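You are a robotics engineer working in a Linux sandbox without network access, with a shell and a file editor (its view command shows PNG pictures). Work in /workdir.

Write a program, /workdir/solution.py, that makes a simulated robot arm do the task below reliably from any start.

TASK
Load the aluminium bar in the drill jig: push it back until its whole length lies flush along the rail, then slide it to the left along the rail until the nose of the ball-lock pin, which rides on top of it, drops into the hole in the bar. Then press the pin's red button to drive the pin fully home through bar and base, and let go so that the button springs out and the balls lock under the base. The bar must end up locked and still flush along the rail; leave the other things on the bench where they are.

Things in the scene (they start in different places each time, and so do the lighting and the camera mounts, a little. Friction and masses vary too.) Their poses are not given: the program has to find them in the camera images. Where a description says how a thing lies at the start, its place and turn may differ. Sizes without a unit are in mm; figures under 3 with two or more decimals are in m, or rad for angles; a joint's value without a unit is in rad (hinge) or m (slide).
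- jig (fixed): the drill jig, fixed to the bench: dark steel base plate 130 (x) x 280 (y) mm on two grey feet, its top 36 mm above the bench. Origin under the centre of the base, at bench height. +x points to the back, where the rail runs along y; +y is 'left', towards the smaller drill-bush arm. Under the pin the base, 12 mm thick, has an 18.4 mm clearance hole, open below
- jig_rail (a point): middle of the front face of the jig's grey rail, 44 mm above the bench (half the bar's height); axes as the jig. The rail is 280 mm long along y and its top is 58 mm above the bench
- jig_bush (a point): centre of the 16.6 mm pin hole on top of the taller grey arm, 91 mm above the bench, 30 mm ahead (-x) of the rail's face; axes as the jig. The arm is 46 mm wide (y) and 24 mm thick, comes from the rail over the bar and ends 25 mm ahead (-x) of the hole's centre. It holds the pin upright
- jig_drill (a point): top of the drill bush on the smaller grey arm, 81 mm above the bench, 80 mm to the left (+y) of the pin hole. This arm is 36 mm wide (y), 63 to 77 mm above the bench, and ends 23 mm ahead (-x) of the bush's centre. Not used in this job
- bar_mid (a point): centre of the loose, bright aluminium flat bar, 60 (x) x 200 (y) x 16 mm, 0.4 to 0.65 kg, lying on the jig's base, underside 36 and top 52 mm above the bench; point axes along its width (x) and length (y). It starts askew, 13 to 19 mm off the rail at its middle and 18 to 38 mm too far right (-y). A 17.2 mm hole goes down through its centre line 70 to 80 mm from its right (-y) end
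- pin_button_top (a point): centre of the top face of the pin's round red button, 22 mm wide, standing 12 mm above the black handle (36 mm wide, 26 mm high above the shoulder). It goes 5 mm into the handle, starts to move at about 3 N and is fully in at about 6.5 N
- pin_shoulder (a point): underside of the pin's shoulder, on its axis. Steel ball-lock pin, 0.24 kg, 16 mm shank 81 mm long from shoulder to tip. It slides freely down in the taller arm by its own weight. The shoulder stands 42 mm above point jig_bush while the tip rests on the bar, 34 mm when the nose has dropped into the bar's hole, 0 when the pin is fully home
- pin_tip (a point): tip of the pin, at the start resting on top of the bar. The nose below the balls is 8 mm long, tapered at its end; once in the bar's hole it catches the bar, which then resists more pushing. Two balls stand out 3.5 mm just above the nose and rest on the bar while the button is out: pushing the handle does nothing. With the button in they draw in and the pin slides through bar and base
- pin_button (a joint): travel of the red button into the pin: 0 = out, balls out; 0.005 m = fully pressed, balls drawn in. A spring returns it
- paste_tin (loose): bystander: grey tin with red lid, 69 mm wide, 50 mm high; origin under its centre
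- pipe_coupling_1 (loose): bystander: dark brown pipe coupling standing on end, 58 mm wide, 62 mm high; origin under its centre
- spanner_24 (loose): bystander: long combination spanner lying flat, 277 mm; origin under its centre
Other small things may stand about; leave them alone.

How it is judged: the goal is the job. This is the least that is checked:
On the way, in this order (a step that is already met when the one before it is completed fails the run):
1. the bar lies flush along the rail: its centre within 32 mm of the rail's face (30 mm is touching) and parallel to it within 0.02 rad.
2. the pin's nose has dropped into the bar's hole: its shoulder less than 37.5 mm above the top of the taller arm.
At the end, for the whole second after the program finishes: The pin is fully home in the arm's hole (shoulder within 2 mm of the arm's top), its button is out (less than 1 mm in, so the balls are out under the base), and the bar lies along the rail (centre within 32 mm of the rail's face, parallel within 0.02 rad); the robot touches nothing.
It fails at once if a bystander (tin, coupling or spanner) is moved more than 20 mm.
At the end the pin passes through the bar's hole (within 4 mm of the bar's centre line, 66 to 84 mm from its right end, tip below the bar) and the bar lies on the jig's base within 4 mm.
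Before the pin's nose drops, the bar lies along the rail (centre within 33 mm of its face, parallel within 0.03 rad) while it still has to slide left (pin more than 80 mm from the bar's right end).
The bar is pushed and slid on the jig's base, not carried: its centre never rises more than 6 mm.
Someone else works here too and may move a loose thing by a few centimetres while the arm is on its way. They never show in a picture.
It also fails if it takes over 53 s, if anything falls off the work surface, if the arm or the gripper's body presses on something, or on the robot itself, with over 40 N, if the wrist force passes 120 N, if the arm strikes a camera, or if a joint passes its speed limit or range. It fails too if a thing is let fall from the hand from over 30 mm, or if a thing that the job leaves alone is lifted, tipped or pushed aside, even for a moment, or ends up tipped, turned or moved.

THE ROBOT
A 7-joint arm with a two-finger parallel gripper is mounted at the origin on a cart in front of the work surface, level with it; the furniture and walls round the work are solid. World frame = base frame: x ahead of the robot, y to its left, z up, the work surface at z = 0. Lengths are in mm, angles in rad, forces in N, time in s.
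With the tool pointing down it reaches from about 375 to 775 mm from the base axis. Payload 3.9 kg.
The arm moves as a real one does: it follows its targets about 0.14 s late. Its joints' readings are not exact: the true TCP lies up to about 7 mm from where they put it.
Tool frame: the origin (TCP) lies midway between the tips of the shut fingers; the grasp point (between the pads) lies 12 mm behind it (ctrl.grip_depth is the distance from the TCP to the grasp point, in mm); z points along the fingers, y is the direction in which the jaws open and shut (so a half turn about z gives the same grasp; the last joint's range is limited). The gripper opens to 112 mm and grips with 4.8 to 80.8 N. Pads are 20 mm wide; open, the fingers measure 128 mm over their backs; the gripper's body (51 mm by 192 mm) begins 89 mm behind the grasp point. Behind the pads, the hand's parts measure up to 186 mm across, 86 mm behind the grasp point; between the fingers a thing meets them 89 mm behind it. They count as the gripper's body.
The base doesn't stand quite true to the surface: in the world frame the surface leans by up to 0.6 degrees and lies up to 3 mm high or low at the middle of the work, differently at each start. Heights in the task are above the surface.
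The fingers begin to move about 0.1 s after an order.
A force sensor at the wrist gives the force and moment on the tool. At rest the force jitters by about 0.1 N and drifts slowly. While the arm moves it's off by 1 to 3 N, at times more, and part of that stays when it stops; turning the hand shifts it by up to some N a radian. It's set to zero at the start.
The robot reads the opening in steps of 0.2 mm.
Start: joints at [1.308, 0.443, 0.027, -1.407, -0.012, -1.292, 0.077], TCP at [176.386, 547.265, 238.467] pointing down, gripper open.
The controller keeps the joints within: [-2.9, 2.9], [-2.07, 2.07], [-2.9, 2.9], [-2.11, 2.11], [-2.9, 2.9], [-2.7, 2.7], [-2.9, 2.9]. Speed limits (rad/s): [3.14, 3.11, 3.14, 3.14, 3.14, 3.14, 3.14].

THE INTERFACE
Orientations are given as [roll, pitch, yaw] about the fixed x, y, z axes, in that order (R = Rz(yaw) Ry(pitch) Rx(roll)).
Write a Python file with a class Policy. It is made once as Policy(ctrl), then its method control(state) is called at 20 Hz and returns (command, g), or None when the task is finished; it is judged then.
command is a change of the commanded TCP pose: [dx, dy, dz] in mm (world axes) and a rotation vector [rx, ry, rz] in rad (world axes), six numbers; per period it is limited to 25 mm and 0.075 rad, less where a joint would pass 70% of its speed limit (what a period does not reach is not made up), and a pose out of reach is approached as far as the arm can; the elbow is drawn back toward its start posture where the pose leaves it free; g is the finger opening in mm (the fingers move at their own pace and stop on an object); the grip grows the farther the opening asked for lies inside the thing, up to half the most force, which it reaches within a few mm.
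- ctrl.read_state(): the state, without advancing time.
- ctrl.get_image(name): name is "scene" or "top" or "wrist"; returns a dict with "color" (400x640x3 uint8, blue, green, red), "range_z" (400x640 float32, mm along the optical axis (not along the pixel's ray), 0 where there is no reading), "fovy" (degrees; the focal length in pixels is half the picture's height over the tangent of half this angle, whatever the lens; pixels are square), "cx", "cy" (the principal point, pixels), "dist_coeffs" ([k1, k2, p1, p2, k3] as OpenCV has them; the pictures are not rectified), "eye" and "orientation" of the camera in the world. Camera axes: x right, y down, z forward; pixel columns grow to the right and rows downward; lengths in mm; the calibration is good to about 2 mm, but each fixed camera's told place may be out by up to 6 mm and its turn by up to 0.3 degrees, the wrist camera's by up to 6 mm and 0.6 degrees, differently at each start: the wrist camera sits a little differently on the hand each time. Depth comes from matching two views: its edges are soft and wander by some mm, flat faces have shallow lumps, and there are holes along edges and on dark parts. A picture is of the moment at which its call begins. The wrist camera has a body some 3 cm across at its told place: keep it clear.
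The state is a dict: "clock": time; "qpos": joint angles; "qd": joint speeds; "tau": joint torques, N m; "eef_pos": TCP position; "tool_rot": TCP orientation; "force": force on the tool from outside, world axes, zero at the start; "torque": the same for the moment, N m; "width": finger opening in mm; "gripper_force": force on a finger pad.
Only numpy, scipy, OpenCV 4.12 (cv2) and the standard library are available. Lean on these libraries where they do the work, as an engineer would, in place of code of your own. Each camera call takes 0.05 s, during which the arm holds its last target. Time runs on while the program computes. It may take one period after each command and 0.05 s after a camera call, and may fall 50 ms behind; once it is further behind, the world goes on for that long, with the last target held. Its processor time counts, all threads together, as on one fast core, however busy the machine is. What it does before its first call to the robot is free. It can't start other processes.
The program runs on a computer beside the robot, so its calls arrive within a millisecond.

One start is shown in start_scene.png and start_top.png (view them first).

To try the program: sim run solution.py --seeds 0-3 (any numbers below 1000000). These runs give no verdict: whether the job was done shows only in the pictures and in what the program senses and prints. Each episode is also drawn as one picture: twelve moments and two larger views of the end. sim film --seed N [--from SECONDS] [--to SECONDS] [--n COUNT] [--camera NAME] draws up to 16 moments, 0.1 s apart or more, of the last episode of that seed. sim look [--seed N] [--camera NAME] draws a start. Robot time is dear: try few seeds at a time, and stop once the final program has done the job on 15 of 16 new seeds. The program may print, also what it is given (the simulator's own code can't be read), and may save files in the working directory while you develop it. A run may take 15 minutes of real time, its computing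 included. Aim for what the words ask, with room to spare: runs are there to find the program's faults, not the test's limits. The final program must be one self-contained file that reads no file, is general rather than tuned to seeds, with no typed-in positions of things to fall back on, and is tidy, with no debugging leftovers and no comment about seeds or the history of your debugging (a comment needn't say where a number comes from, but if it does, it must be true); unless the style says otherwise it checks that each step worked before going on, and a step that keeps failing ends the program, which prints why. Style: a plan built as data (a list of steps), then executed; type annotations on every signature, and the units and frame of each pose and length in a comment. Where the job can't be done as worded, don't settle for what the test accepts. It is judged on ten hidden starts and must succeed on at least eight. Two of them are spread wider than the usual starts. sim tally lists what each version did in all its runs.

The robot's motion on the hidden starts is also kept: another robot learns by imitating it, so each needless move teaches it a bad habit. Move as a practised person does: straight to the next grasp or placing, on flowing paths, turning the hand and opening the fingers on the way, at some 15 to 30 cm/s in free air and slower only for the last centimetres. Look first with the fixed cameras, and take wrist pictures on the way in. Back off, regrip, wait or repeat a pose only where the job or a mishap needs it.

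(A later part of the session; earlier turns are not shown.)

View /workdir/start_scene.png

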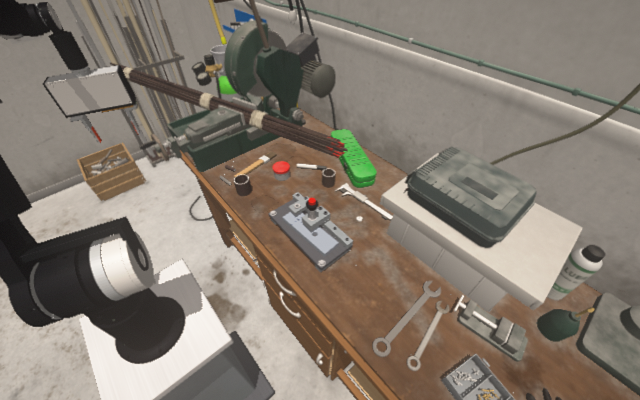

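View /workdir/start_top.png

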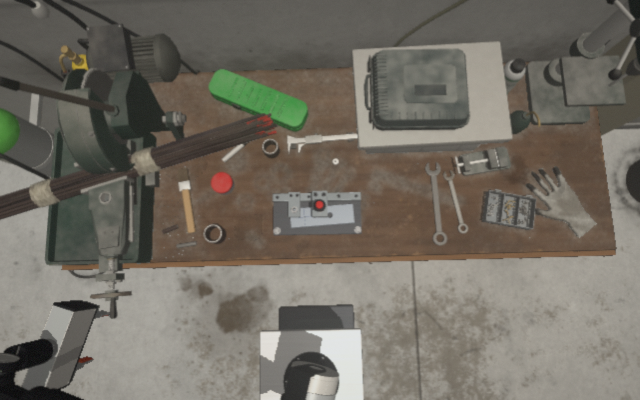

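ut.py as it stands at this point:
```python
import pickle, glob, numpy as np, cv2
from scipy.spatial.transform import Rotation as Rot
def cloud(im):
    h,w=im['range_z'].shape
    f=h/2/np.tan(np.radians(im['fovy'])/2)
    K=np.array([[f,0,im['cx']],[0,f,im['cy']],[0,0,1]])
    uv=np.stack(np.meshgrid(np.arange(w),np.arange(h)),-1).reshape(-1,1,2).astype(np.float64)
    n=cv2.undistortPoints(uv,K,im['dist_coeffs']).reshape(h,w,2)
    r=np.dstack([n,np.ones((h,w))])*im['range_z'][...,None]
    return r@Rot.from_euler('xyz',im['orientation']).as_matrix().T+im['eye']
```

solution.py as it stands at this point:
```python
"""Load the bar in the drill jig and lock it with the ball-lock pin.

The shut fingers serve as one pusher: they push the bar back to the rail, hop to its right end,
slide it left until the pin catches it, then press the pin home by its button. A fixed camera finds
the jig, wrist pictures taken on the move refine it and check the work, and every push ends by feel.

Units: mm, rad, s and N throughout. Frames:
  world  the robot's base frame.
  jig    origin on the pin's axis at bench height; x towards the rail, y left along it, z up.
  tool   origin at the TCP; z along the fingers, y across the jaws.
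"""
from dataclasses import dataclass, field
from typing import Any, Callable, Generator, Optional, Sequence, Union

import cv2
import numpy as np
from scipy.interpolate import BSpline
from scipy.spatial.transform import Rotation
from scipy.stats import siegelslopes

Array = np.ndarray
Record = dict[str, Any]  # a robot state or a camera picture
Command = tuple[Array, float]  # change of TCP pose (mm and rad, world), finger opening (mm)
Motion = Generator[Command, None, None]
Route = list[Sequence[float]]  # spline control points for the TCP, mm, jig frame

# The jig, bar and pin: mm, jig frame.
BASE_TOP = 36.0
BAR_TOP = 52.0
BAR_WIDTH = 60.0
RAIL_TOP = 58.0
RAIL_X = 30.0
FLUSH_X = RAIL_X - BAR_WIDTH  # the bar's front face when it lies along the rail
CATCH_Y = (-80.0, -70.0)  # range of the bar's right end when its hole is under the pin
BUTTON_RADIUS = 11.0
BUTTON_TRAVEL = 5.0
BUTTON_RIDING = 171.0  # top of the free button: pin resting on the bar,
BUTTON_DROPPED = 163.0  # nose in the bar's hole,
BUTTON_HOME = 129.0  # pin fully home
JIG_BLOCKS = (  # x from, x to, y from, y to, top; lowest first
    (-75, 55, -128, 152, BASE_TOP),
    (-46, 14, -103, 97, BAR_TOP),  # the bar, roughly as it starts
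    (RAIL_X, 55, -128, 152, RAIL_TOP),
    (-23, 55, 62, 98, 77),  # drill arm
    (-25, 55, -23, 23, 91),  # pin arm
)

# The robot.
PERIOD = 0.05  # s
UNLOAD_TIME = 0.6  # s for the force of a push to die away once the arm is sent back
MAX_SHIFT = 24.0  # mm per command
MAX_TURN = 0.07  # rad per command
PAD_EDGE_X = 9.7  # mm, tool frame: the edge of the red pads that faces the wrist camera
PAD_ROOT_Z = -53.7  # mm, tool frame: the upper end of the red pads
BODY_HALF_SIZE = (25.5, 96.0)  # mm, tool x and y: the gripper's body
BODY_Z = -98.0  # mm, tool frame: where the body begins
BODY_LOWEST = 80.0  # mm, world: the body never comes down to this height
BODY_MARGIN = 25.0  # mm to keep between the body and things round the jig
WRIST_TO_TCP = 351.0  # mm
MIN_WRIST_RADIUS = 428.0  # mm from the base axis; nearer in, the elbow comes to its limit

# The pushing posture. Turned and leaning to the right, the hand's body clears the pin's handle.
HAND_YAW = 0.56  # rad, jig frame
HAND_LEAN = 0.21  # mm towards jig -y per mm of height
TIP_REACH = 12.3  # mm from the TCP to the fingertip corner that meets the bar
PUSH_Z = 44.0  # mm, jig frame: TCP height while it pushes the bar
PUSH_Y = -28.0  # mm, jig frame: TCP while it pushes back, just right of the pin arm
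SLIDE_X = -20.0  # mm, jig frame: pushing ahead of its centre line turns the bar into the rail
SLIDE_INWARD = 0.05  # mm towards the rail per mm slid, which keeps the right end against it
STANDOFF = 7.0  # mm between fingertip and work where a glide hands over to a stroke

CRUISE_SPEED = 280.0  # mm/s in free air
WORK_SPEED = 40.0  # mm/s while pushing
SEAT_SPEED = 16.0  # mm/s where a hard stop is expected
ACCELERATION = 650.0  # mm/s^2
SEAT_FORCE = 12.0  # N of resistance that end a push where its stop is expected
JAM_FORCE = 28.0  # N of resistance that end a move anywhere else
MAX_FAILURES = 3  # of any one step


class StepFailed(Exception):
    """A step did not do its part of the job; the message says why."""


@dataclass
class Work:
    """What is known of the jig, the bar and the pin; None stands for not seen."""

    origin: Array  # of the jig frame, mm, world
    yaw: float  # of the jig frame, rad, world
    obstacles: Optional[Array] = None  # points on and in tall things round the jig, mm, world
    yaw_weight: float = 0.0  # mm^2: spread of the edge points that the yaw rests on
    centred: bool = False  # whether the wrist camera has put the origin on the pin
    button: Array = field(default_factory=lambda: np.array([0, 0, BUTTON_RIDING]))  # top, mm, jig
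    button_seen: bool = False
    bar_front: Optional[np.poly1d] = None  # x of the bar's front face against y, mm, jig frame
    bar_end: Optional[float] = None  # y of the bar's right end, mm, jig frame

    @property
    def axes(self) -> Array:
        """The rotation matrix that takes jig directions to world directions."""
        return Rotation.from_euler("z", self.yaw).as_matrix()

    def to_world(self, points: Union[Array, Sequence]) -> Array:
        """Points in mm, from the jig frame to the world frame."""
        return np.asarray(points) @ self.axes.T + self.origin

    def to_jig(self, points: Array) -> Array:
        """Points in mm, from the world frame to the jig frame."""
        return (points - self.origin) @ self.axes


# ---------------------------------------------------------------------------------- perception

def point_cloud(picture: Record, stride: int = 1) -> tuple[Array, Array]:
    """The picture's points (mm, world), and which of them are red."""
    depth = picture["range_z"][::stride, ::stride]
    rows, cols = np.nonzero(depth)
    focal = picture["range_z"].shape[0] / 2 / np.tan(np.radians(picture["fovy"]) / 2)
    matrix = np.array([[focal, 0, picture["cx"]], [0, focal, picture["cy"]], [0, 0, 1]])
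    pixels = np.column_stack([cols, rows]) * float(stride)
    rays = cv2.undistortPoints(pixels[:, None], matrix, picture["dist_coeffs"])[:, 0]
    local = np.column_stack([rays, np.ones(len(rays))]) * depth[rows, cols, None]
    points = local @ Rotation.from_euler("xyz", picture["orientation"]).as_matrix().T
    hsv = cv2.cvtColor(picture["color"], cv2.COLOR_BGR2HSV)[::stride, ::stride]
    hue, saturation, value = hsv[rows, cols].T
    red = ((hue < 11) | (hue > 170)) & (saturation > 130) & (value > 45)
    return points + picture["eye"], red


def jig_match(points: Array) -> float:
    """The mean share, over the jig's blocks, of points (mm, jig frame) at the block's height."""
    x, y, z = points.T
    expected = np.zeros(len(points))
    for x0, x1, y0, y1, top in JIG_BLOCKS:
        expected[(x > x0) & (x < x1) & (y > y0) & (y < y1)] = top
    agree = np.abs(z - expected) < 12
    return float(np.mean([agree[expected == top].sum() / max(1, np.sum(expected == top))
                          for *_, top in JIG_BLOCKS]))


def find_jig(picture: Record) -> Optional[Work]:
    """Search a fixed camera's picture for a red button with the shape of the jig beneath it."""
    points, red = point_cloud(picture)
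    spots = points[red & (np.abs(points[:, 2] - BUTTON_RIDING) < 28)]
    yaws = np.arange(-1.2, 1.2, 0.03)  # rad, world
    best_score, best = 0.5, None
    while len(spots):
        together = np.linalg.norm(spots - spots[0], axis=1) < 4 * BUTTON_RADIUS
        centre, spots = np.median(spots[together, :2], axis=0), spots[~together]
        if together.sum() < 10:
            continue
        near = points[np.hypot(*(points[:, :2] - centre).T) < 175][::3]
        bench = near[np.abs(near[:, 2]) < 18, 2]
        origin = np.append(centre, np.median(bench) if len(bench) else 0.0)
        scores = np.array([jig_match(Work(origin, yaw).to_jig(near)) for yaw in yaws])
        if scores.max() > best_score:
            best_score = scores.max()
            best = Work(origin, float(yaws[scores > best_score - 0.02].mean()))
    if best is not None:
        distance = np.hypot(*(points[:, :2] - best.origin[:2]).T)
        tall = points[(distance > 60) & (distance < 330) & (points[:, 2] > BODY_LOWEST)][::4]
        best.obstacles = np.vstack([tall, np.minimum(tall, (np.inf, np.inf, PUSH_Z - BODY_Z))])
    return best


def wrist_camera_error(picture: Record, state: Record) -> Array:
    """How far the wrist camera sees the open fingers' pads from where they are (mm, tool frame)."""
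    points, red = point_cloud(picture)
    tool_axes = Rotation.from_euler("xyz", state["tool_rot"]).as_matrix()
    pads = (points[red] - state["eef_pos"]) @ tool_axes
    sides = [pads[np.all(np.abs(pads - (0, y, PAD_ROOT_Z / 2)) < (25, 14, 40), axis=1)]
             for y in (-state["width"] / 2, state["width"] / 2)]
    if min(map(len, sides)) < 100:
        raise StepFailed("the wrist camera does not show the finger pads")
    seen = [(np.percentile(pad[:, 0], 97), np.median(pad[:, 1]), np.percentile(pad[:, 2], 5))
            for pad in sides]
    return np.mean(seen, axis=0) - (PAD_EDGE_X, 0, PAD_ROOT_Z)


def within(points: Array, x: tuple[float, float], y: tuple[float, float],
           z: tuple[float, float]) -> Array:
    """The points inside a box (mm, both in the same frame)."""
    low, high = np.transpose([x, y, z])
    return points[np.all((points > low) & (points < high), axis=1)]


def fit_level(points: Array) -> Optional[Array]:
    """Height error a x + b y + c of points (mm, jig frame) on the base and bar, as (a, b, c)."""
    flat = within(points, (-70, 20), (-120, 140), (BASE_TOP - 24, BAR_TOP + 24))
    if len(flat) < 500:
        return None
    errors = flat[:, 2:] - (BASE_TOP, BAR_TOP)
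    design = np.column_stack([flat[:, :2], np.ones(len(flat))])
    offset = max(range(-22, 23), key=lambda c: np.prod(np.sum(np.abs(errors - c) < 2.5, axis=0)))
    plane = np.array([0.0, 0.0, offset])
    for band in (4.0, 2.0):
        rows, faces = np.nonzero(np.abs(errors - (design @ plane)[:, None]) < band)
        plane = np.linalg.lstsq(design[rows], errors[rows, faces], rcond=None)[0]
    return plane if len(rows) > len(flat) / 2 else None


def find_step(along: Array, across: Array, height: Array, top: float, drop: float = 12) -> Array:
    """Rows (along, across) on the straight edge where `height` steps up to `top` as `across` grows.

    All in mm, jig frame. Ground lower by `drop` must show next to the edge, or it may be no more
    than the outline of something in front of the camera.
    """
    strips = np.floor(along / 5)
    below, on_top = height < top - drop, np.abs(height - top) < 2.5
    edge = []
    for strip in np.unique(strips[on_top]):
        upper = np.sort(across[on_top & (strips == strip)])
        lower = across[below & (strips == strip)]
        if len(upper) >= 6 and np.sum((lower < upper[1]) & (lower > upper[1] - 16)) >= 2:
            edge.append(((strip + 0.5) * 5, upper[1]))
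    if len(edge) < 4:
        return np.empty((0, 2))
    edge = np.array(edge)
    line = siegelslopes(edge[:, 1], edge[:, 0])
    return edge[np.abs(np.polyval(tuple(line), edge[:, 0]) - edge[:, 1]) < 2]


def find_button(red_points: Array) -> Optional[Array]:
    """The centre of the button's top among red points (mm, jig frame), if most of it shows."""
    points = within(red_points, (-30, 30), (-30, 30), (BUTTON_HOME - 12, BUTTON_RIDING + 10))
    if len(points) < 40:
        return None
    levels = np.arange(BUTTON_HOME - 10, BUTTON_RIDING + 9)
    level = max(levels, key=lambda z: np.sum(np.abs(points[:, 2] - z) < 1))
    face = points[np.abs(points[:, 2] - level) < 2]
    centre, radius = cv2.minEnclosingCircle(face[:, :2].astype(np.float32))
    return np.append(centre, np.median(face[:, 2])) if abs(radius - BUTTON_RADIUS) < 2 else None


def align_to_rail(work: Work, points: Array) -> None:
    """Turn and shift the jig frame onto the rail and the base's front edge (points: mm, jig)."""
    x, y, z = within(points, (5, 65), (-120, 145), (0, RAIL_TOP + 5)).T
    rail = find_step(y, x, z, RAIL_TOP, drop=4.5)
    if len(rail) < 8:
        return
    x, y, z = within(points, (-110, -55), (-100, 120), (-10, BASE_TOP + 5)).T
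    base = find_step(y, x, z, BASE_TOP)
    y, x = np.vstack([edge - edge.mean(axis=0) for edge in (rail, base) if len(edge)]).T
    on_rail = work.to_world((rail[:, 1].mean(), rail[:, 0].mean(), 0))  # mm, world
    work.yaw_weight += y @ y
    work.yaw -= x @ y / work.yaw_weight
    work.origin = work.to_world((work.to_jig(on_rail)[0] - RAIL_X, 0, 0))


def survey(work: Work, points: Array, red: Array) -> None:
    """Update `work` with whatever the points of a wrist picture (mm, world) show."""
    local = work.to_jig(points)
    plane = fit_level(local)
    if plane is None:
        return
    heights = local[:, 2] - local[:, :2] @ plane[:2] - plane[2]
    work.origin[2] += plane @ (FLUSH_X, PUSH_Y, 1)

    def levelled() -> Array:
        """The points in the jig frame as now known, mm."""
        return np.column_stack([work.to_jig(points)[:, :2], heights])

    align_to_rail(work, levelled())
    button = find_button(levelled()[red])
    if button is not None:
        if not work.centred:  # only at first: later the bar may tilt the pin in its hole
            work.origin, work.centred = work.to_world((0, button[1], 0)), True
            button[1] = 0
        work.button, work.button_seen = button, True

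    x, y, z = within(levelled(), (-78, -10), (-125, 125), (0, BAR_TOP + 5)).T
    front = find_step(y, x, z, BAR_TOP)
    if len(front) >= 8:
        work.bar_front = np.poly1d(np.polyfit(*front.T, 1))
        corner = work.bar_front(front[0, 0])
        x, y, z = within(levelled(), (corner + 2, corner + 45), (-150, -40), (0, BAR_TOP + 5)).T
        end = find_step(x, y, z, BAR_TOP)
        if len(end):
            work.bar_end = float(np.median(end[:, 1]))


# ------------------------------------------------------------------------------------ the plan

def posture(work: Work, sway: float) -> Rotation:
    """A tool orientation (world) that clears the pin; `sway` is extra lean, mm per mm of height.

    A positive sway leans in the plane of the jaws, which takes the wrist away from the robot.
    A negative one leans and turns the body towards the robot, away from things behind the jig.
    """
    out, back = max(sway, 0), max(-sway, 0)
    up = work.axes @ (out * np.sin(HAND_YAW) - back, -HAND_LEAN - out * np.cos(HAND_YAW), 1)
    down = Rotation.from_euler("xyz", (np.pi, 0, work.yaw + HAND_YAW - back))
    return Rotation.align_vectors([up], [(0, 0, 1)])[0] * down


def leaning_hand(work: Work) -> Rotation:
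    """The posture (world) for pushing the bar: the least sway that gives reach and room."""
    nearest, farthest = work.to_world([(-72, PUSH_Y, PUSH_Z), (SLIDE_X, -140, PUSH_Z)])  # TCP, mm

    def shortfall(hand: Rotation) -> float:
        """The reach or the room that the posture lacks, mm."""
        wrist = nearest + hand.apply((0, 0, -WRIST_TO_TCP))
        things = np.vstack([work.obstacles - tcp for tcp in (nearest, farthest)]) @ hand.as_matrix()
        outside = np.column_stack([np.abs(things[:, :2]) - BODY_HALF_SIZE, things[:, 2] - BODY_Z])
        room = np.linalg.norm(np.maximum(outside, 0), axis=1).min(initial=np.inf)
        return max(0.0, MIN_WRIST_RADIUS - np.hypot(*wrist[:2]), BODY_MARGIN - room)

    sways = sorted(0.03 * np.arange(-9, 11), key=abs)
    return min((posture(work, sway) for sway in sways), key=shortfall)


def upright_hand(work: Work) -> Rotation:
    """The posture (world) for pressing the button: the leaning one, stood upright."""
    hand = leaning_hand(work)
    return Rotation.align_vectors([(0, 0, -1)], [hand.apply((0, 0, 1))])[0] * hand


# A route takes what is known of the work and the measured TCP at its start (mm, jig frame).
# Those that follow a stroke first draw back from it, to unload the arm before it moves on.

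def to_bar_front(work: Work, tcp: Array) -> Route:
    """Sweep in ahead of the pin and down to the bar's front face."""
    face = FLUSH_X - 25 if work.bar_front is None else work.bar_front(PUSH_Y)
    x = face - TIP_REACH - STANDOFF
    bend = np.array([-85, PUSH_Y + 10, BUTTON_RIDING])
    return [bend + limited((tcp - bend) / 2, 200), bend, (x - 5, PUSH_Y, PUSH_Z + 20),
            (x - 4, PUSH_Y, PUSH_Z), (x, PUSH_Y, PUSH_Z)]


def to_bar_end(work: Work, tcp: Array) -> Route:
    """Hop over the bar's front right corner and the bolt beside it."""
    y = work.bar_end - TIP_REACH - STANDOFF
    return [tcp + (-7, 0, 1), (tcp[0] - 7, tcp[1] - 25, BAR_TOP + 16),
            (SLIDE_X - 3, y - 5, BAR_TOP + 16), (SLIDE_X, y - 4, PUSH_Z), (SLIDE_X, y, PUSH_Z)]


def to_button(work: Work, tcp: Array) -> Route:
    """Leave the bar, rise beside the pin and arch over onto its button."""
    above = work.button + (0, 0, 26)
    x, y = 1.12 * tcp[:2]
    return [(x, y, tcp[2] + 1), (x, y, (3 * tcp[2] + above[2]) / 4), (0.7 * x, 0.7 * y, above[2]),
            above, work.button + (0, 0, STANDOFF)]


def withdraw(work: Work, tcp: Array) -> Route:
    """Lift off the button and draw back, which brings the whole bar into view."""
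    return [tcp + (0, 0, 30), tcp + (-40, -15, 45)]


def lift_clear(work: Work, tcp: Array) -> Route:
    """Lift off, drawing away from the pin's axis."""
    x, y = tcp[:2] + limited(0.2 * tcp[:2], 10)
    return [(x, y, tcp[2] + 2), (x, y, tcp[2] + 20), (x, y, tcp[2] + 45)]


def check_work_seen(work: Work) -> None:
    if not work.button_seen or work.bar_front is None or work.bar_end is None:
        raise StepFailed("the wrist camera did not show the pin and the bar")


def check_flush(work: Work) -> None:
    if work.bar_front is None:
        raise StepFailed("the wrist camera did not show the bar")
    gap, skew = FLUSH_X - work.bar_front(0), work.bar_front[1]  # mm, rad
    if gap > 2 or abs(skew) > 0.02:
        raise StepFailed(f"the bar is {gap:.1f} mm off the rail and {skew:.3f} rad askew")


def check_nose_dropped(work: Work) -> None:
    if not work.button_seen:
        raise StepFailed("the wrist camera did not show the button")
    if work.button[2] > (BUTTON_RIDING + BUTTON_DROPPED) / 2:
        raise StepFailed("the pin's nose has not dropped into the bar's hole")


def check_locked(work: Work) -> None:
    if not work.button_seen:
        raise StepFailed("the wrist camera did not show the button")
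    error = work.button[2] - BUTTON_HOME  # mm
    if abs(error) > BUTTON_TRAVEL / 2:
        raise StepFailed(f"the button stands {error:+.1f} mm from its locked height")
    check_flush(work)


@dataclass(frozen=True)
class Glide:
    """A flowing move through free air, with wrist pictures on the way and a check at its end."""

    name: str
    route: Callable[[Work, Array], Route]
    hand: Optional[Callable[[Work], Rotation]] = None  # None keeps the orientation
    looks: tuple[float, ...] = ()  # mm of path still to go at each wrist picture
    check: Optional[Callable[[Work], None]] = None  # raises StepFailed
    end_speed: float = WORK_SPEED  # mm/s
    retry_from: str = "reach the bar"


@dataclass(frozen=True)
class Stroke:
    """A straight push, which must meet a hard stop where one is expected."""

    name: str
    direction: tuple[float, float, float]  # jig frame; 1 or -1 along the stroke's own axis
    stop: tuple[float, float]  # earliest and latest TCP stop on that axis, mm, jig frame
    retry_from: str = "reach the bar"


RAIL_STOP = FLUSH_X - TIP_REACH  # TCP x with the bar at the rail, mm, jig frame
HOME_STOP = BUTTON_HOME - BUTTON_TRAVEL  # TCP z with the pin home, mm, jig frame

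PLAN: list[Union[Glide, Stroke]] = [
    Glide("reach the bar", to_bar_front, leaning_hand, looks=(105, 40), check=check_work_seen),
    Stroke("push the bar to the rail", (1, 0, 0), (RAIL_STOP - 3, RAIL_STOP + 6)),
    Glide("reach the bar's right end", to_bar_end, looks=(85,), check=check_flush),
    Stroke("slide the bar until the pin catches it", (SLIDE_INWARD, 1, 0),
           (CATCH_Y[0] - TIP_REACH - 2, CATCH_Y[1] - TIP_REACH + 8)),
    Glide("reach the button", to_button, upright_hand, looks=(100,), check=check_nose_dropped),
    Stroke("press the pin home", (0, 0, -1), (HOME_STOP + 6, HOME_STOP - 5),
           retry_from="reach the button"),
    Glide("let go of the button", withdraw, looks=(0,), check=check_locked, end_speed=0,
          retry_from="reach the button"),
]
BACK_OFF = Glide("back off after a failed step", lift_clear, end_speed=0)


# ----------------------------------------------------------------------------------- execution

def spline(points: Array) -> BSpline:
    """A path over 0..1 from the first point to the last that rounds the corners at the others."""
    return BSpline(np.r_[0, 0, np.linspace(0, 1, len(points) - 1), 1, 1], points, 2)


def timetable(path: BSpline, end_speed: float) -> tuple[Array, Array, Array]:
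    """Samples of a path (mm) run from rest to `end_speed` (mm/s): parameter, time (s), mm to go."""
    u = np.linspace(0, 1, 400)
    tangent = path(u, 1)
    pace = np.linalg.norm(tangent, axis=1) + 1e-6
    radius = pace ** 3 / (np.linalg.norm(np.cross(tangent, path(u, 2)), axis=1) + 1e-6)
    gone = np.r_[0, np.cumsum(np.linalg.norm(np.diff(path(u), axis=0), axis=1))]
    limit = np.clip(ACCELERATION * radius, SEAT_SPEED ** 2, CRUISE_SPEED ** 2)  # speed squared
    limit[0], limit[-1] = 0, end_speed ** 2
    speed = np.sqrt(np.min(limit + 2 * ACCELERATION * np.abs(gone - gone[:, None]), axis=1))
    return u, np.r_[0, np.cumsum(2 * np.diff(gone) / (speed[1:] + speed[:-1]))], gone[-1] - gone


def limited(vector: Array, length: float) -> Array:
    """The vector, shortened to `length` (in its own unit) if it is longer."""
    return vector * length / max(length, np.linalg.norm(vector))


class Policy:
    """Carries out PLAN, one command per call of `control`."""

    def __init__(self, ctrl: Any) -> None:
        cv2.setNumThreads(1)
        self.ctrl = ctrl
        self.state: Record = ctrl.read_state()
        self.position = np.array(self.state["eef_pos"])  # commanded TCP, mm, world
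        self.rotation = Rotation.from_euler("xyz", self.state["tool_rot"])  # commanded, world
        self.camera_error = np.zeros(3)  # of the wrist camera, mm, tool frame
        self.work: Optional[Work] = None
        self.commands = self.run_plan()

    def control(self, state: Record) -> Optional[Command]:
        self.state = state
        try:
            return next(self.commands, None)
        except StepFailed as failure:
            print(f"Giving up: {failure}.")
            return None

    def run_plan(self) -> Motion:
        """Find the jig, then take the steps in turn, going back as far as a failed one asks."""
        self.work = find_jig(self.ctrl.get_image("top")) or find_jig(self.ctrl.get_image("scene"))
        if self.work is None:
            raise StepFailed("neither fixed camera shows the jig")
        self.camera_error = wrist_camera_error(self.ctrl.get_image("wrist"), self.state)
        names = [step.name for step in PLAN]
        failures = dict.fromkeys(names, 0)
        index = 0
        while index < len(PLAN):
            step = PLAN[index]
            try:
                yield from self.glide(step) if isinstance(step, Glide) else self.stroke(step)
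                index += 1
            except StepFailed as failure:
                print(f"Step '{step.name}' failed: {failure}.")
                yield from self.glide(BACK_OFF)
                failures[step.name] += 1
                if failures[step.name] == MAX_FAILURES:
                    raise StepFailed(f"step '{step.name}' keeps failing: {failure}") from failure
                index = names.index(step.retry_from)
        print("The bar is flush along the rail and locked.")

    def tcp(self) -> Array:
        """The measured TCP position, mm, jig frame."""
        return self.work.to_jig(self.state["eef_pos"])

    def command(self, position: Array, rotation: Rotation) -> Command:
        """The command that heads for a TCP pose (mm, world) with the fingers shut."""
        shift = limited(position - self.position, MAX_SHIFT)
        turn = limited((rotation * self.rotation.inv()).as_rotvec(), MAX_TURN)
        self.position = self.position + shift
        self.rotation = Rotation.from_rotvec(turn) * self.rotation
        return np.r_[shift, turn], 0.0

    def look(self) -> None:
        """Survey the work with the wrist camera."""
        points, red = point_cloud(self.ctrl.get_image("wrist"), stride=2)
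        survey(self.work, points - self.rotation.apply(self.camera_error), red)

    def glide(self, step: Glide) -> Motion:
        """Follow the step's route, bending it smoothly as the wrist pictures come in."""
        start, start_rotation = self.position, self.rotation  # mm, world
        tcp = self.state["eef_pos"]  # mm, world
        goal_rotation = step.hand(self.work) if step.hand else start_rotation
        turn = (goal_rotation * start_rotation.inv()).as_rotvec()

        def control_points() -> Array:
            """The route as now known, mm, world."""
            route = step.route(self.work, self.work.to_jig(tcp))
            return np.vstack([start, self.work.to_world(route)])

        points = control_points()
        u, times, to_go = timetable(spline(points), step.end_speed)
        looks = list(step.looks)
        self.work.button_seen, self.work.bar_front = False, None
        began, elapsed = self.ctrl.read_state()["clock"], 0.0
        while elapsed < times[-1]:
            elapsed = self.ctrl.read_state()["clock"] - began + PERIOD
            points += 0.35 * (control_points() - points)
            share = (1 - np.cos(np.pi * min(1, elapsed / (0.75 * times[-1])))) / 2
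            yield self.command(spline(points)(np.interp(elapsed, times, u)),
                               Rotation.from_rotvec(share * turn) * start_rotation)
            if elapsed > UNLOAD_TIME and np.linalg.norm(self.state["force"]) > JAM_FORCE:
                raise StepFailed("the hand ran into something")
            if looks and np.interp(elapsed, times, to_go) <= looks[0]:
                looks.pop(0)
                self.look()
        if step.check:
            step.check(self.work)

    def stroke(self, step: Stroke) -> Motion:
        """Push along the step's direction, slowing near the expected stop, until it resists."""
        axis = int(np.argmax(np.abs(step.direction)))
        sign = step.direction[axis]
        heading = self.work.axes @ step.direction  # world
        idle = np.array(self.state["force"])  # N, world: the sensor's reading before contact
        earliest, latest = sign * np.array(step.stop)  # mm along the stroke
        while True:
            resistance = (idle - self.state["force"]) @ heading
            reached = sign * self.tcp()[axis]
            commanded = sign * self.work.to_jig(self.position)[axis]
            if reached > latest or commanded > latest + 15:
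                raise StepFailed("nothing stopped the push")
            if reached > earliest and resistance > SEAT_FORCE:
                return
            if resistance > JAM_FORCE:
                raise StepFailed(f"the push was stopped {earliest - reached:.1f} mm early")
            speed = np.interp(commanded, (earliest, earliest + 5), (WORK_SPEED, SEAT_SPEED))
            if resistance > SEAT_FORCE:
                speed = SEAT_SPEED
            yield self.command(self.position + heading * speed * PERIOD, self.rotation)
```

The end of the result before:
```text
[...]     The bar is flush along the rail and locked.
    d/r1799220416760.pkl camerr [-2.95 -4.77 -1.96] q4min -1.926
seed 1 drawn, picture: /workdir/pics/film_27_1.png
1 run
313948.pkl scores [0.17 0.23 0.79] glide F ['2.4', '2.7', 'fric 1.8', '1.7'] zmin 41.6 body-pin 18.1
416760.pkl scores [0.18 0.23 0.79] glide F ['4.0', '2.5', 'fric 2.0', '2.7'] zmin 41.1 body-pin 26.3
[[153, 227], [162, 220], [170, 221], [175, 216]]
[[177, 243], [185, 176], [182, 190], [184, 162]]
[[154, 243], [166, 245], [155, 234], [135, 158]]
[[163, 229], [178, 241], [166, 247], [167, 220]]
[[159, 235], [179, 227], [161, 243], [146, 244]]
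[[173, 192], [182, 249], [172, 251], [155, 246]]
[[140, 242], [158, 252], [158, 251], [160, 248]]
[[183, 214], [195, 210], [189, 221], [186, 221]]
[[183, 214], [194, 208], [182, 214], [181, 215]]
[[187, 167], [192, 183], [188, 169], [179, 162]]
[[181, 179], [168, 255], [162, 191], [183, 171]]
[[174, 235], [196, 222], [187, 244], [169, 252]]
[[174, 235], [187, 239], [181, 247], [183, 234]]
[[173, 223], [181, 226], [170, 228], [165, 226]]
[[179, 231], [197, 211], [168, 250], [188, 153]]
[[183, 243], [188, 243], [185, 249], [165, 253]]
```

```bash
cd /workdir; cp solution.py old.py; sed -i 's/saturation > 130/saturation > 100/' solution.py
cat > t3.py <<'E'
from ut import *
import solution as S, old as O
np.set_printoptions(precision=2,suppress=True,linewidth=200)
for fn in sorted(glob.glob('d/r*'))[-16:]:
    d=pickle.load(open(fn,'rb'));W=[(st,im) for n,st,im in d['ims'] if n=='wrist']
    a,b=S.find_jig(d['ims'][0][2]),O.find_jig(d['ims'][0][2]);do=a.origin-b.origin;o=[]
    for (st,im),pr in zip(W[1:],d['pri']):
        for M,w in((S,a),(O,b)):
            w.button_seen=False;p,r=M.point_cloud(im,2);M.survey(w,p-pr[2],r)
        o.append(np.abs(a.to_world(a.button)-b.to_world(b.button)).max() if a.button_seen else 99)
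    print(do,S.wrist_camera_error(W[0][1],W[0][0])-O.wrist_camera_error(W[0][1],W[0][0]),round(max(o),2))
E
python3 t3.py; awk 'length>100' solution.py; cat solution.py
```

```text
[-0.22  0.14  0.01] [ 0.03 -0.   -0.07] 0.0
[-0.21 -0.09  0.1 ] [ 0.02 -0.   -0.05] 0.01
[-0.18  0.11 -0.16] [ 0.06 -0.05  0.01] 0.27
[ 0.24 -0.01  0.04] [ 0.05 -0.   -0.03] 0.4
[ 0.    0.16 -0.02] [ 0.07 -0.01 -0.05] 0.15
[ 0.47  0.19 -0.24] [ 0.09 -0.03  0.01] 0.25
[-0.45 -0.2   0.09] [ 0.02  0.   -0.04] 0.01
[-0.09 -0.08 -0.19] [ 0.04  0.   -0.01] 0.01
[-0.09 -0.08 -0.19] [ 0.04  0.   -0.01] 0.01
[-0.11 -0.09 -0.14] [ 0.01 -0.   -0.02] 0.0
[-1.21 -0.42 -0.06] [ 0.03 -0.01 -0.02] 0.0
[0.39 0.14 0.08] [ 0.04 -0.   -0.02] 0.01
[-1.44 -0.03  0.08] [ 0.05 -0.   -0.  ] 0.01
[-0.61 -0.12  0.04] [ 0.03 -0.01 -0.05] 0.09
[ 1.34 -0.01  0.28] [ 0.04 -0.01 -0.04] 0.2
[-0.97 -0.26 -0.01] [ 0.03  0.   -0.04] 0.03
"""Load the bar in the drill jig and lock it with the ball-lock pin.

The shut fingers serve as one pusher: they push the bar back to the rail, hop to its right end,
slide it left until the pin catches it, then press the pin home by its button. A fixed camera finds
the jig, wrist pictures taken on the move refine it and check the work, and every push ends by feel.

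Units: mm, rad, s and N throughout. Frames:
  world  the robot's base frame.
  jig    origin on the pin's axis at bench height; x towards the rail, y left along it, z up.
  tool   origin at the TCP; z along the fingers, y across the jaws.
"""
from dataclasses import dataclass, field
from typing import Any, Callable, Generator, Optional, Sequence, Union

import cv2
import numpy as np
from scipy.interpolate import BSpline
from scipy.spatial.transform import Rotation
from scipy.stats import siegelslopes

Array = np.ndarray
Record = dict[str, Any]  # a robot state or a camera picture
Command = tuple[Array, float]  # change of TCP pose (mm and rad, world), finger opening (mm)
Motion = Generator[Command, None, None]
Route = list[Sequence[float]]  # spline control points for the TCP, mm, jig frame

# The jig, bar and pin: mm, jig frame.
BASE_TOP = 36.0
BAR_TOP = 52.0
BAR_WIDTH = 60.0
RAIL_TOP = 58.0
RAIL_X = 30.0
FLUSH_X = RAIL_X - BAR_WIDTH  # the bar's front face when it lies along the rail
CATCH_Y = (-80.0, -70.0)  # range of the bar's right end when its hole is under the pin
BUTTON_RADIUS = 11.0
BUTTON_TRAVEL = 5.0
BUTTON_RIDING = 171.0  # top of the free button: pin resting on the bar,
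BUTTON_DROPPED = 163.0  # nose in the bar's hole,
BUTTON_HOME = 129.0  # pin fully home
JIG_BLOCKS = (  # x from, x to, y from, y to, top; lowest first
    (-75, 55, -128, 152, BASE_TOP),
    (-46, 14, -103, 97, BAR_TOP),  # the bar, roughly as it starts
    (RAIL_X, 55, -128, 152, RAIL_TOP),
    (-23, 55, 62, 98, 77),  # drill arm
    (-25, 55, -23, 23, 91),  # pin arm
)

# The robot.
PERIOD = 0.05  # s
UNLOAD_TIME = 0.6  # s for the force of a push to die away once the arm is sent back
MAX_SHIFT = 24.0  # mm per command
MAX_TURN = 0.07  # rad per command
PAD_EDGE_X = 9.7  # mm, tool frame: the edge of the red pads that faces the wrist camera
PAD_ROOT_Z = -53.7  # mm, tool frame: the upper end of the red pads
BODY_HALF_SIZE = (25.5, 96.0)  # mm, tool x and y: the gripper's body
BODY_Z = -98.0  # mm, tool frame: where the body begins
BODY_LOWEST = 80.0  # mm, world: the body never comes down to this height
BODY_MARGIN = 25.0  # mm to keep between the body and things round the jig
WRIST_TO_TCP = 351.0  # mm
MIN_WRIST_RADIUS = 428.0  # mm from the base axis; nearer in, the elbow comes to its limit

# The pushing posture. Turned and leaning to the right, the hand's body clears the pin's handle.
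HAND_YAW = 0.56  # rad, jig frame
HAND_LEAN = 0.21  # mm towards jig -y per mm of height
TIP_REACH = 12.3  # mm from the TCP to the fingertip corner that meets the bar
PUSH_Z = 44.0  # mm, jig frame: TCP height while it pushes the bar
PUSH_Y = -28.0  # mm, jig frame: TCP while it pushes back, just right of the pin arm
SLIDE_X = -20.0  # mm, jig frame: pushing ahead of its centre line turns the bar into the rail
SLIDE_INWARD = 0.05  # mm towards the rail per mm slid, which keeps the right end against it
STANDOFF = 7.0  # mm between fingertip and work where a glide hands over to a stroke

CRUISE_SPEED = 280.0  # mm/s in free air
WORK_SPEED = 40.0  # mm/s while pushing
SEAT_SPEED = 16.0  # mm/s where a hard stop is expected
ACCELERATION = 650.0  # mm/s^2
SEAT_FORCE = 12.0  # N of resistance that end a push where its stop is expected
JAM_FORCE = 28.0  # N of resistance that end a move anywhere else
MAX_FAILURES = 3  # of any one step


class StepFailed(Exception):
    """A step did not do its part of the job; the message says why."""


@dataclass
class Work:
    """What is known of the jig, the bar and the pin; None stands for not seen."""

    origin: Array  # of the jig frame, mm, world
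    yaw: float  # of the jig frame, rad, world
    obstacles: Optional[Array] = None  # points on and in tall things round the jig, mm, world
    yaw_weight: float = 0.0  # mm^2: spread of the edge points that the yaw rests on
    centred: bool = False  # whether the wrist camera has put the origin on the pin
    button: Array = field(default_factory=lambda: np.array([0, 0, BUTTON_RIDING]))  # top, mm, jig
    button_seen: bool = False
    bar_front: Optional[np.poly1d] = None  # x of the bar's front face against y, mm, jig frame
    bar_end: Optional[float] = None  # y of the bar's right end, mm, jig frame

    @property
    def axes(self) -> Array:
        """The rotation matrix that takes jig directions to world directions."""
        return Rotation.from_euler("z", self.yaw).as_matrix()

    def to_world(self, points: Union[Array, Sequence]) -> Array:
        """Points in mm, from the jig frame to the world frame."""
        return np.asarray(points) @ self.axes.T + self.origin

    def to_jig(self, points: Array) -> Array:
        """Points in mm, from the world frame to the jig frame."""
        return (points - self.origin) @ self.axes


# ---------------------------------------------------------------------------------- perception

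def point_cloud(picture: Record, stride: int = 1) -> tuple[Array, Array]:
    """The picture's points (mm, world), and which of them are red."""
    depth = picture["range_z"][::stride, ::stride]
    rows, cols = np.nonzero(depth)
    focal = picture["range_z"].shape[0] / 2 / np.tan(np.radians(picture["fovy"]) / 2)
    matrix = np.array([[focal, 0, picture["cx"]], [0, focal, picture["cy"]], [0, 0, 1]])
    pixels = np.column_stack([cols, rows]) * float(stride)
    rays = cv2.undistortPoints(pixels[:, None], matrix, picture["dist_coeffs"])[:, 0]
    local = np.column_stack([rays, np.ones(len(rays))]) * depth[rows, cols, None]
    points = local @ Rotation.from_euler("xyz", picture["orientation"]).as_matrix().T
    hsv = cv2.cvtColor(picture["color"], cv2.COLOR_BGR2HSV)[::stride, ::stride]
    hue, saturation, value = hsv[rows, cols].T
    red = ((hue < 11) | (hue > 170)) & (saturation > 100) & (value > 45)
    return points + picture["eye"], red


def jig_match(points: Array) -> float:
    """The mean share, over the jig's blocks, of points (mm, jig frame) at the block's height."""
    x, y, z = points.T
    expected = np.zeros(len(points))
    for x0, x1, y0, y1, top in JIG_BLOCKS:
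        expected[(x > x0) & (x < x1) & (y > y0) & (y < y1)] = top
    agree = np.abs(z - expected) < 12
    return float(np.mean([agree[expected == top].sum() / max(1, np.sum(expected == top))
                          for *_, top in JIG_BLOCKS]))


def find_jig(picture: Record) -> Optional[Work]:
    """Search a fixed camera's picture for a red button with the shape of the jig beneath it."""
    points, red = point_cloud(picture)
    spots = points[red & (np.abs(points[:, 2] - BUTTON_RIDING) < 28)]
    yaws = np.arange(-1.2, 1.2, 0.03)  # rad, world
    best_score, best = 0.5, None
    while len(spots):
        together = np.linalg.norm(spots - spots[0], axis=1) < 4 * BUTTON_RADIUS
        centre, spots = np.median(spots[together, :2], axis=0), spots[~together]
        if together.sum() < 10:
            continue
        near = points[np.hypot(*(points[:, :2] - centre).T) < 175][::3]
        bench = near[np.abs(near[:, 2]) < 18, 2]
        origin = np.append(centre, np.median(bench) if len(bench) else 0.0)
        scores = np.array([jig_match(Work(origin, yaw).to_jig(near)) for yaw in yaws])
        if scores.max() > best_score:
            best_score = scores.max()
            best = Work(origin, float(yaws[scores > best_score - 0.02].mean()))
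    if best is not None:
        distance = np.hypot(*(points[:, :2] - best.origin[:2]).T)
        tall = points[(distance > 60) & (distance < 330) & (points[:, 2] > BODY_LOWEST)][::4]
        best.obstacles = np.vstack([tall, np.minimum(tall, (np.inf, np.inf, PUSH_Z - BODY_Z))])
    return best


def wrist_camera_error(picture: Record, state: Record) -> Array:
    """How far the wrist camera sees the open fingers' pads from where they are (mm, tool frame)."""
    points, red = point_cloud(picture)
    tool_axes = Rotation.from_euler("xyz", state["tool_rot"]).as_matrix()
    pads = (points[red] - state["eef_pos"]) @ tool_axes
    sides = [pads[np.all(np.abs(pads - (0, y, PAD_ROOT_Z / 2)) < (25, 14, 40), axis=1)]
             for y in (-state["width"] / 2, state["width"] / 2)]
    if min(map(len, sides)) < 100:
        raise StepFailed("the wrist camera does not show the finger pads")
    seen = [(np.percentile(pad[:, 0], 97), np.median(pad[:, 1]), np.percentile(pad[:, 2], 5))
            for pad in sides]
    return np.mean(seen, axis=0) - (PAD_EDGE_X, 0, PAD_ROOT_Z)


def within(points: Array, x: tuple[float, float], y: tuple[float, float],
           z: tuple[float, float]) -> Array:
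    """The points inside a box (mm, both in the same frame)."""
    low, high = np.transpose([x, y, z])
    return points[np.all((points > low) & (points < high), axis=1)]


def fit_level(points: Array) -> Optional[Array]:
    """Height error a x + b y + c of points (mm, jig frame) on the base and bar, as (a, b, c)."""
    flat = within(points, (-70, 20), (-120, 140), (BASE_TOP - 24, BAR_TOP + 24))
    if len(flat) < 500:
        return None
    errors = flat[:, 2:] - (BASE_TOP, BAR_TOP)
    design = np.column_stack([flat[:, :2], np.ones(len(flat))])
    offset = max(range(-22, 23), key=lambda c: np.prod(np.sum(np.abs(errors - c) < 2.5, axis=0)))
    plane = np.array([0.0, 0.0, offset])
    for band in (4.0, 2.0):
        rows, faces = np.nonzero(np.abs(errors - (design @ plane)[:, None]) < band)
        plane = np.linalg.lstsq(design[rows], errors[rows, faces], rcond=None)[0]
    return plane if len(rows) > len(flat) / 2 else None


def find_step(along: Array, across: Array, height: Array, top: float, drop: float = 12) -> Array:
    """Rows (along, across) on the straight edge where `height` steps up to `top` as `across` grows.

    All in mm, jig frame. Ground lower by `drop` must show next to the edge, or it may be no more
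    than the outline of something in front of the camera.
    """
    strips = np.floor(along / 5)
    below, on_top = height < top - drop, np.abs(height - top) < 2.5
    edge = []
    for strip in np.unique(strips[on_top]):
        upper = np.sort(across[on_top & (strips == strip)])
        lower = across[below & (strips == strip)]
        if len(upper) >= 6 and np.sum((lower < upper[1]) & (lower > upper[1] - 16)) >= 2:
            edge.append(((strip + 0.5) * 5, upper[1]))
    if len(edge) < 4:
        return np.empty((0, 2))
    edge = np.array(edge)
    line = siegelslopes(edge[:, 1], edge[:, 0])
    return edge[np.abs(np.polyval(tuple(line), edge[:, 0]) - edge[:, 1]) < 2]


def find_button(red_points: Array) -> Optional[Array]:
    """The centre of the button's top among red points (mm, jig frame), if most of it shows."""
    points = within(red_points, (-30, 30), (-30, 30), (BUTTON_HOME - 12, BUTTON_RIDING + 10))
    if len(points) < 40:
        return None
    levels = np.arange(BUTTON_HOME - 10, BUTTON_RIDING + 9)
    level = max(levels, key=lambda z: np.sum(np.abs(points[:, 2] - z) < 1))
    face = points[np.abs(points[:, 2] - level) < 2]
    centre, radius = cv2.minEnclosingCircle(face[:, :2].astype(np.float32))
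    return np.append(centre, np.median(face[:, 2])) if abs(radius - BUTTON_RADIUS) < 2 else None


def align_to_rail(work: Work, points: Array) -> None:
    """Turn and shift the jig frame onto the rail and the base's front edge (points: mm, jig)."""
    x, y, z = within(points, (5, 65), (-120, 145), (0, RAIL_TOP + 5)).T
    rail = find_step(y, x, z, RAIL_TOP, drop=4.5)
    if len(rail) < 8:
        return
    x, y, z = within(points, (-110, -55), (-100, 120), (-10, BASE_TOP + 5)).T
    base = find_step(y, x, z, BASE_TOP)
    y, x = np.vstack([edge - edge.mean(axis=0) for edge in (rail, base) if len(edge)]).T
    on_rail = work.to_world((rail[:, 1].mean(), rail[:, 0].mean(), 0))  # mm, world
    work.yaw_weight += y @ y
    work.yaw -= x @ y / work.yaw_weight
    work.origin = work.to_world((work.to_jig(on_rail)[0] - RAIL_X, 0, 0))


def survey(work: Work, points: Array, red: Array) -> None:
    """Update `work` with whatever the points of a wrist picture (mm, world) show."""
    local = work.to_jig(points)
    plane = fit_level(local)
    if plane is None:
        return
    heights = local[:, 2] - local[:, :2] @ plane[:2] - plane[2]
    work.origin[2] += plane @ (FLUSH_X, PUSH_Y, 1)

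    def levelled() -> Array:
        """The points in the jig frame as now known, mm."""
        return np.column_stack([work.to_jig(points)[:, :2], heights])

    align_to_rail(work, levelled())
    button = find_button(levelled()[red])
    if button is not None:
        if not work.centred:  # only at first: later the bar may tilt the pin in its hole
            work.origin, work.centred = work.to_world((0, button[1], 0)), True
            button[1] = 0
        work.button, work.button_seen = button, True

    x, y, z = within(levelled(), (-78, -10), (-125, 125), (0, BAR_TOP + 5)).T
    front = find_step(y, x, z, BAR_TOP)
    if len(front) >= 8:
        work.bar_front = np.poly1d(np.polyfit(*front.T, 1))
        corner = work.bar_front(front[0, 0])
        x, y, z = within(levelled(), (corner + 2, corner + 45), (-150, -40), (0, BAR_TOP + 5)).T
        end = find_step(x, y, z, BAR_TOP)
        if len(end):
            work.bar_end = float(np.median(end[:, 1]))


# ------------------------------------------------------------------------------------ the plan

def posture(work: Work, sway: float) -> Rotation:
    """A tool orientation (world) that clears the pin; `sway` is extra lean, mm per mm of height.

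    A positive sway leans in the plane of the jaws, which takes the wrist away from the robot.
    A negative one leans and turns the body towards the robot, away from things behind the jig.
    """
    out, back = max(sway, 0), max(-sway, 0)
    up = work.axes @ (out * np.sin(HAND_YAW) - back, -HAND_LEAN - out * np.cos(HAND_YAW), 1)
    down = Rotation.from_euler("xyz", (np.pi, 0, work.yaw + HAND_YAW - back))
    return Rotation.align_vectors([up], [(0, 0, 1)])[0] * down


def leaning_hand(work: Work) -> Rotation:
    """The posture (world) for pushing the bar: the least sway that gives reach and room."""
    nearest, farthest = work.to_world([(-72, PUSH_Y, PUSH_Z), (SLIDE_X, -140, PUSH_Z)])  # TCP, mm

    def shortfall(hand: Rotation) -> float:
        """The reach or the room that the posture lacks, mm."""
        wrist = nearest + hand.apply((0, 0, -WRIST_TO_TCP))
        things = np.vstack([work.obstacles - tcp for tcp in (nearest, farthest)]) @ hand.as_matrix()
        outside = np.column_stack([np.abs(things[:, :2]) - BODY_HALF_SIZE, things[:, 2] - BODY_Z])
        room = np.linalg.norm(np.maximum(outside, 0), axis=1).min(initial=np.inf)
        return max(0.0, MIN_WRIST_RADIUS - np.hypot(*wrist[:2]), BODY_MARGIN - room)

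    sways = sorted(0.03 * np.arange(-9, 11), key=abs)
    return min((posture(work, sway) for sway in sways), key=shortfall)


def upright_hand(work: Work) -> Rotation:
    """The posture (world) for pressing the button: the leaning one, stood upright."""
    hand = leaning_hand(work)
    return Rotation.align_vectors([(0, 0, -1)], [hand.apply((0, 0, 1))])[0] * hand


# A route takes what is known of the work and the measured TCP at its start (mm, jig frame).
# Those that follow a stroke first draw back from it, to unload the arm before it moves on.

def to_bar_front(work: Work, tcp: Array) -> Route:
    """Sweep in ahead of the pin and down to the bar's front face."""
    face = FLUSH_X - 25 if work.bar_front is None else work.bar_front(PUSH_Y)
    x = face - TIP_REACH - STANDOFF
    bend = np.array([-85, PUSH_Y + 10, BUTTON_RIDING])
    return [bend + limited((tcp - bend) / 2, 200), bend, (x - 5, PUSH_Y, PUSH_Z + 20),
            (x - 4, PUSH_Y, PUSH_Z), (x, PUSH_Y, PUSH_Z)]


def to_bar_end(work: Work, tcp: Array) -> Route:
    """Hop over the bar's front right corner and the bolt beside it."""
    y = work.bar_end - TIP_REACH - STANDOFF
    return [tcp + (-7, 0, 1), (tcp[0] - 7, tcp[1] - 25, BAR_TOP + 16),
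            (SLIDE_X - 3, y - 5, BAR_TOP + 16), (SLIDE_X, y - 4, PUSH_Z), (SLIDE_X, y, PUSH_Z)]


def to_button(work: Work, tcp: Array) -> Route:
    """Leave the bar, rise beside the pin and arch over onto its button."""
    above = work.button + (0, 0, 26)
    x, y = 1.12 * tcp[:2]
    return [(x, y, tcp[2] + 1), (x, y, (3 * tcp[2] + above[2]) / 4), (0.7 * x, 0.7 * y, above[2]),
            above, work.button + (0, 0, STANDOFF)]


def withdraw(work: Work, tcp: Array) -> Route:
    """Lift off the button and draw back, which brings the whole bar into view."""
    return [tcp + (0, 0, 30), tcp + (-40, -15, 45)]


def lift_clear(work: Work, tcp: Array) -> Route:
    """Lift off, drawing away from the pin's axis."""
    x, y = tcp[:2] + limited(0.2 * tcp[:2], 10)
    return [(x, y, tcp[2] + 2), (x, y, tcp[2] + 20), (x, y, tcp[2] + 45)]


def check_work_seen(work: Work) -> None:
    if not work.button_seen or work.bar_front is None or work.bar_end is None:
        raise StepFailed("the wrist camera did not show the pin and the bar")


def check_flush(work: Work) -> None:
    if work.bar_front is None:
        raise StepFailed("the wrist camera did not show the bar")
    gap, skew = FLUSH_X - work.bar_front(0), work.bar_front[1]  # mm, rad
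    if gap > 2 or abs(skew) > 0.02:
        raise StepFailed(f"the bar is {gap:.1f} mm off the rail and {skew:.3f} rad askew")


def check_nose_dropped(work: Work) -> None:
    if not work.button_seen:
        raise StepFailed("the wrist camera did not show the button")
    if work.button[2] > (BUTTON_RIDING + BUTTON_DROPPED) / 2:
        raise StepFailed("the pin's nose has not dropped into the bar's hole")


def check_locked(work: Work) -> None:
    if not work.button_seen:
        raise StepFailed("the wrist camera did not show the button")
    error = work.button[2] - BUTTON_HOME  # mm
    if abs(error) > BUTTON_TRAVEL / 2:
        raise StepFailed(f"the button stands {error:+.1f} mm from its locked height")
    check_flush(work)


@dataclass(frozen=True)
class Glide:
    """A flowing move through free air, with wrist pictures on the way and a check at its end."""

    name: str
    route: Callable[[Work, Array], Route]
    hand: Optional[Callable[[Work], Rotation]] = None  # None keeps the orientation
    looks: tuple[float, ...] = ()  # mm of path still to go at each wrist picture
    check: Optional[Callable[[Work], None]] = None  # raises StepFailed
    end_speed: float = WORK_SPEED  # mm/s
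    retry_from: str = "reach the bar"


@dataclass(frozen=True)
class Stroke:
    """A straight push, which must meet a hard stop where one is expected."""

    name: str
    direction: tuple[float, float, float]  # jig frame; 1 or -1 along the stroke's own axis
    stop: tuple[float, float]  # earliest and latest TCP stop on that axis, mm, jig frame
    retry_from: str = "reach the bar"


RAIL_STOP = FLUSH_X - TIP_REACH  # TCP x with the bar at the rail, mm, jig frame
HOME_STOP = BUTTON_HOME - BUTTON_TRAVEL  # TCP z with the pin home, mm, jig frame

PLAN: list[Union[Glide, Stroke]] = [
    Glide("reach the bar", to_bar_front, leaning_hand, looks=(105, 40), check=check_work_seen),
    Stroke("push the bar to the rail", (1, 0, 0), (RAIL_STOP - 3, RAIL_STOP + 6)),
    Glide("reach the bar's right end", to_bar_end, looks=(85,), check=check_flush),
    Stroke("slide the bar until the pin catches it", (SLIDE_INWARD, 1, 0),
           (CATCH_Y[0] - TIP_REACH - 2, CATCH_Y[1] - TIP_REACH + 8)),
    Glide("reach the button", to_button, upright_hand, looks=(100,), check=check_nose_dropped),
    Stroke("press the pin home", (0, 0, -1), (HOME_STOP + 6, HOME_STOP - 5),
           retry_from="reach the button"),
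    Glide("let go of the button", withdraw, looks=(0,), check=check_locked, end_speed=0,
          retry_from="reach the button"),
]
BACK_OFF = Glide("back off after a failed step", lift_clear, end_speed=0)


# ----------------------------------------------------------------------------------- execution

def spline(points: Array) -> BSpline:
    """A path over 0..1 from the first point to the last that rounds the corners at the others."""
    return BSpline(np.r_[0, 0, np.linspace(0, 1, len(points) - 1), 1, 1], points, 2)


def timetable(path: BSpline, end_speed: float) -> tuple[Array, Array, Array]:
    """Samples of a path (mm) run from rest to `end_speed` (mm/s): parameter, time (s), mm to go."""
    u = np.linspace(0, 1, 400)
    tangent = path(u, 1)
    pace = np.linalg.norm(tangent, axis=1) + 1e-6
    radius = pace ** 3 / (np.linalg.norm(np.cross(tangent, path(u, 2)), axis=1) + 1e-6)
    gone = np.r_[0, np.cumsum(np.linalg.norm(np.diff(path(u), axis=0), axis=1))]
    limit = np.clip(ACCELERATION * radius, SEAT_SPEED ** 2, CRUISE_SPEED ** 2)  # speed squared
    limit[0], limit[-1] = 0, end_speed ** 2
    speed = np.sqrt(np.min(limit + 2 * ACCELERATION * np.abs(gone - gone[:, None]), axis=1))
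    return u, np.r_[0, np.cumsum(2 * np.diff(gone) / (speed[1:] + speed[:-1]))], gone[-1] - gone


def limited(vector: Array, length: float) -> Array:
    """The vector, shortened to `length` (in its own unit) if it is longer."""
    return vector * length / max(length, np.linalg.norm(vector))


class Policy:
    """Carries out PLAN, one command per call of `control`."""

    def __init__(self, ctrl: Any) -> None:
        cv2.setNumThreads(1)
        self.ctrl = ctrl
        self.state: Record = ctrl.read_state()
        self.position = np.array(self.state["eef_pos"])  # commanded TCP, mm, world
        self.rotation = Rotation.from_euler("xyz", self.state["tool_rot"])  # commanded, world
        self.camera_error = np.zeros(3)  # of the wrist camera, mm, tool frame
        self.work: Optional[Work] = None
        self.commands = self.run_plan()

    def control(self, state: Record) -> Optional[Command]:
        self.state = state
        try:
            return next(self.commands, None)
        except StepFailed as failure:
            print(f"Giving up: {failure}.")
            return None

    def run_plan(self) -> Motion:
        """Find the jig, then take the steps in turn, going back as far as a failed one asks."""
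        self.work = find_jig(self.ctrl.get_image("top")) or find_jig(self.ctrl.get_image("scene"))
        if self.work is None:
            raise StepFailed("neither fixed camera shows the jig")
        self.camera_error = wrist_camera_error(self.ctrl.get_image("wrist"), self.state)
        names = [step.name for step in PLAN]
        failures = dict.fromkeys(names, 0)
        index = 0
        while index < len(PLAN):
            step = PLAN[index]
            try:
                yield from self.glide(step) if isinstance(step, Glide) else self.stroke(step)
                index += 1
            except StepFailed as failure:
                print(f"Step '{step.name}' failed: {failure}.")
                yield from self.glide(BACK_OFF)
                failures[step.name] += 1
                if failures[step.name] == MAX_FAILURES:
                    raise StepFailed(f"step '{step.name}' keeps failing: {failure}") from failure
                index = names.index(step.retry_from)
        print("The bar is flush along the rail and locked.")

    def tcp(self) -> Array:
        """The measured TCP position, mm, jig frame."""
        return self.work.to_jig(self.state["eef_pos"])

    def command(self, position: Array, rotation: Rotation) -> Command:
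        """The command that heads for a TCP pose (mm, world) with the fingers shut."""
        shift = limited(position - self.position, MAX_SHIFT)
        turn = limited((rotation * self.rotation.inv()).as_rotvec(), MAX_TURN)
        self.position = self.position + shift
        self.rotation = Rotation.from_rotvec(turn) * self.rotation
        return np.r_[shift, turn], 0.0

    def look(self) -> None:
        """Survey the work with the wrist camera."""
        points, red = point_cloud(self.ctrl.get_image("wrist"), stride=2)
        survey(self.work, points - self.rotation.apply(self.camera_error), red)

    def glide(self, step: Glide) -> Motion:
        """Follow the step's route, bending it smoothly as the wrist pictures come in."""
        start, start_rotation = self.position, self.rotation  # mm, world
        tcp = self.state["eef_pos"]  # mm, world
        goal_rotation = step.hand(self.work) if step.hand else start_rotation
        turn = (goal_rotation * start_rotation.inv()).as_rotvec()

        def control_points() -> Array:
            """The route as now known, mm, world."""
            route = step.route(self.work, self.work.to_jig(tcp))
            return np.vstack([start, self.work.to_world(route)])

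        points = control_points()
        u, times, to_go = timetable(spline(points), step.end_speed)
        looks = list(step.looks)
        self.work.button_seen, self.work.bar_front = False, None
        began, elapsed = self.ctrl.read_state()["clock"], 0.0
        while elapsed < times[-1]:
            elapsed = self.ctrl.read_state()["clock"] - began + PERIOD
            points += 0.35 * (control_points() - points)
            share = (1 - np.cos(np.pi * min(1, elapsed / (0.75 * times[-1])))) / 2
            yield self.command(spline(points)(np.interp(elapsed, times, u)),
                               Rotation.from_rotvec(share * turn) * start_rotation)
            if elapsed > UNLOAD_TIME and np.linalg.norm(self.state["force"]) > JAM_FORCE:
                raise StepFailed("the hand ran into something")
            if looks and np.interp(elapsed, times, to_go) <= looks[0]:
                looks.pop(0)
                self.look()
        if step.check:
            step.check(self.work)

    def stroke(self, step: Stroke) -> Motion:
        """Push along the step's direction, slowing near the expected stop, until it resists."""
        axis = int(np.argmax(np.abs(step.direction)))
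        sign = step.direction[axis]
        heading = self.work.axes @ step.direction  # world
        idle = np.array(self.state["force"])  # N, world: the sensor's reading before contact
        earliest, latest = sign * np.array(step.stop)  # mm along the stroke
        while True:
            resistance = (idle - self.state["force"]) @ heading
            reached = sign * self.tcp()[axis]
            commanded = sign * self.work.to_jig(self.position)[axis]
            if reached > latest or commanded > latest + 15:
                raise StepFailed("nothing stopped the push")
            if reached > earliest and resistance > SEAT_FORCE:
                return
            if resistance > JAM_FORCE:
                raise StepFailed(f"the push was stopped {earliest - reached:.1f} mm early")
            speed = np.interp(commanded, (earliest, earliest + 5), (WORK_SPEED, SEAT_SPEED))
            if resistance > SEAT_FORCE:
                speed = SEAT_SPEED
            yield self.command(self.position + heading * speed * PERIOD, self.rotation)
```

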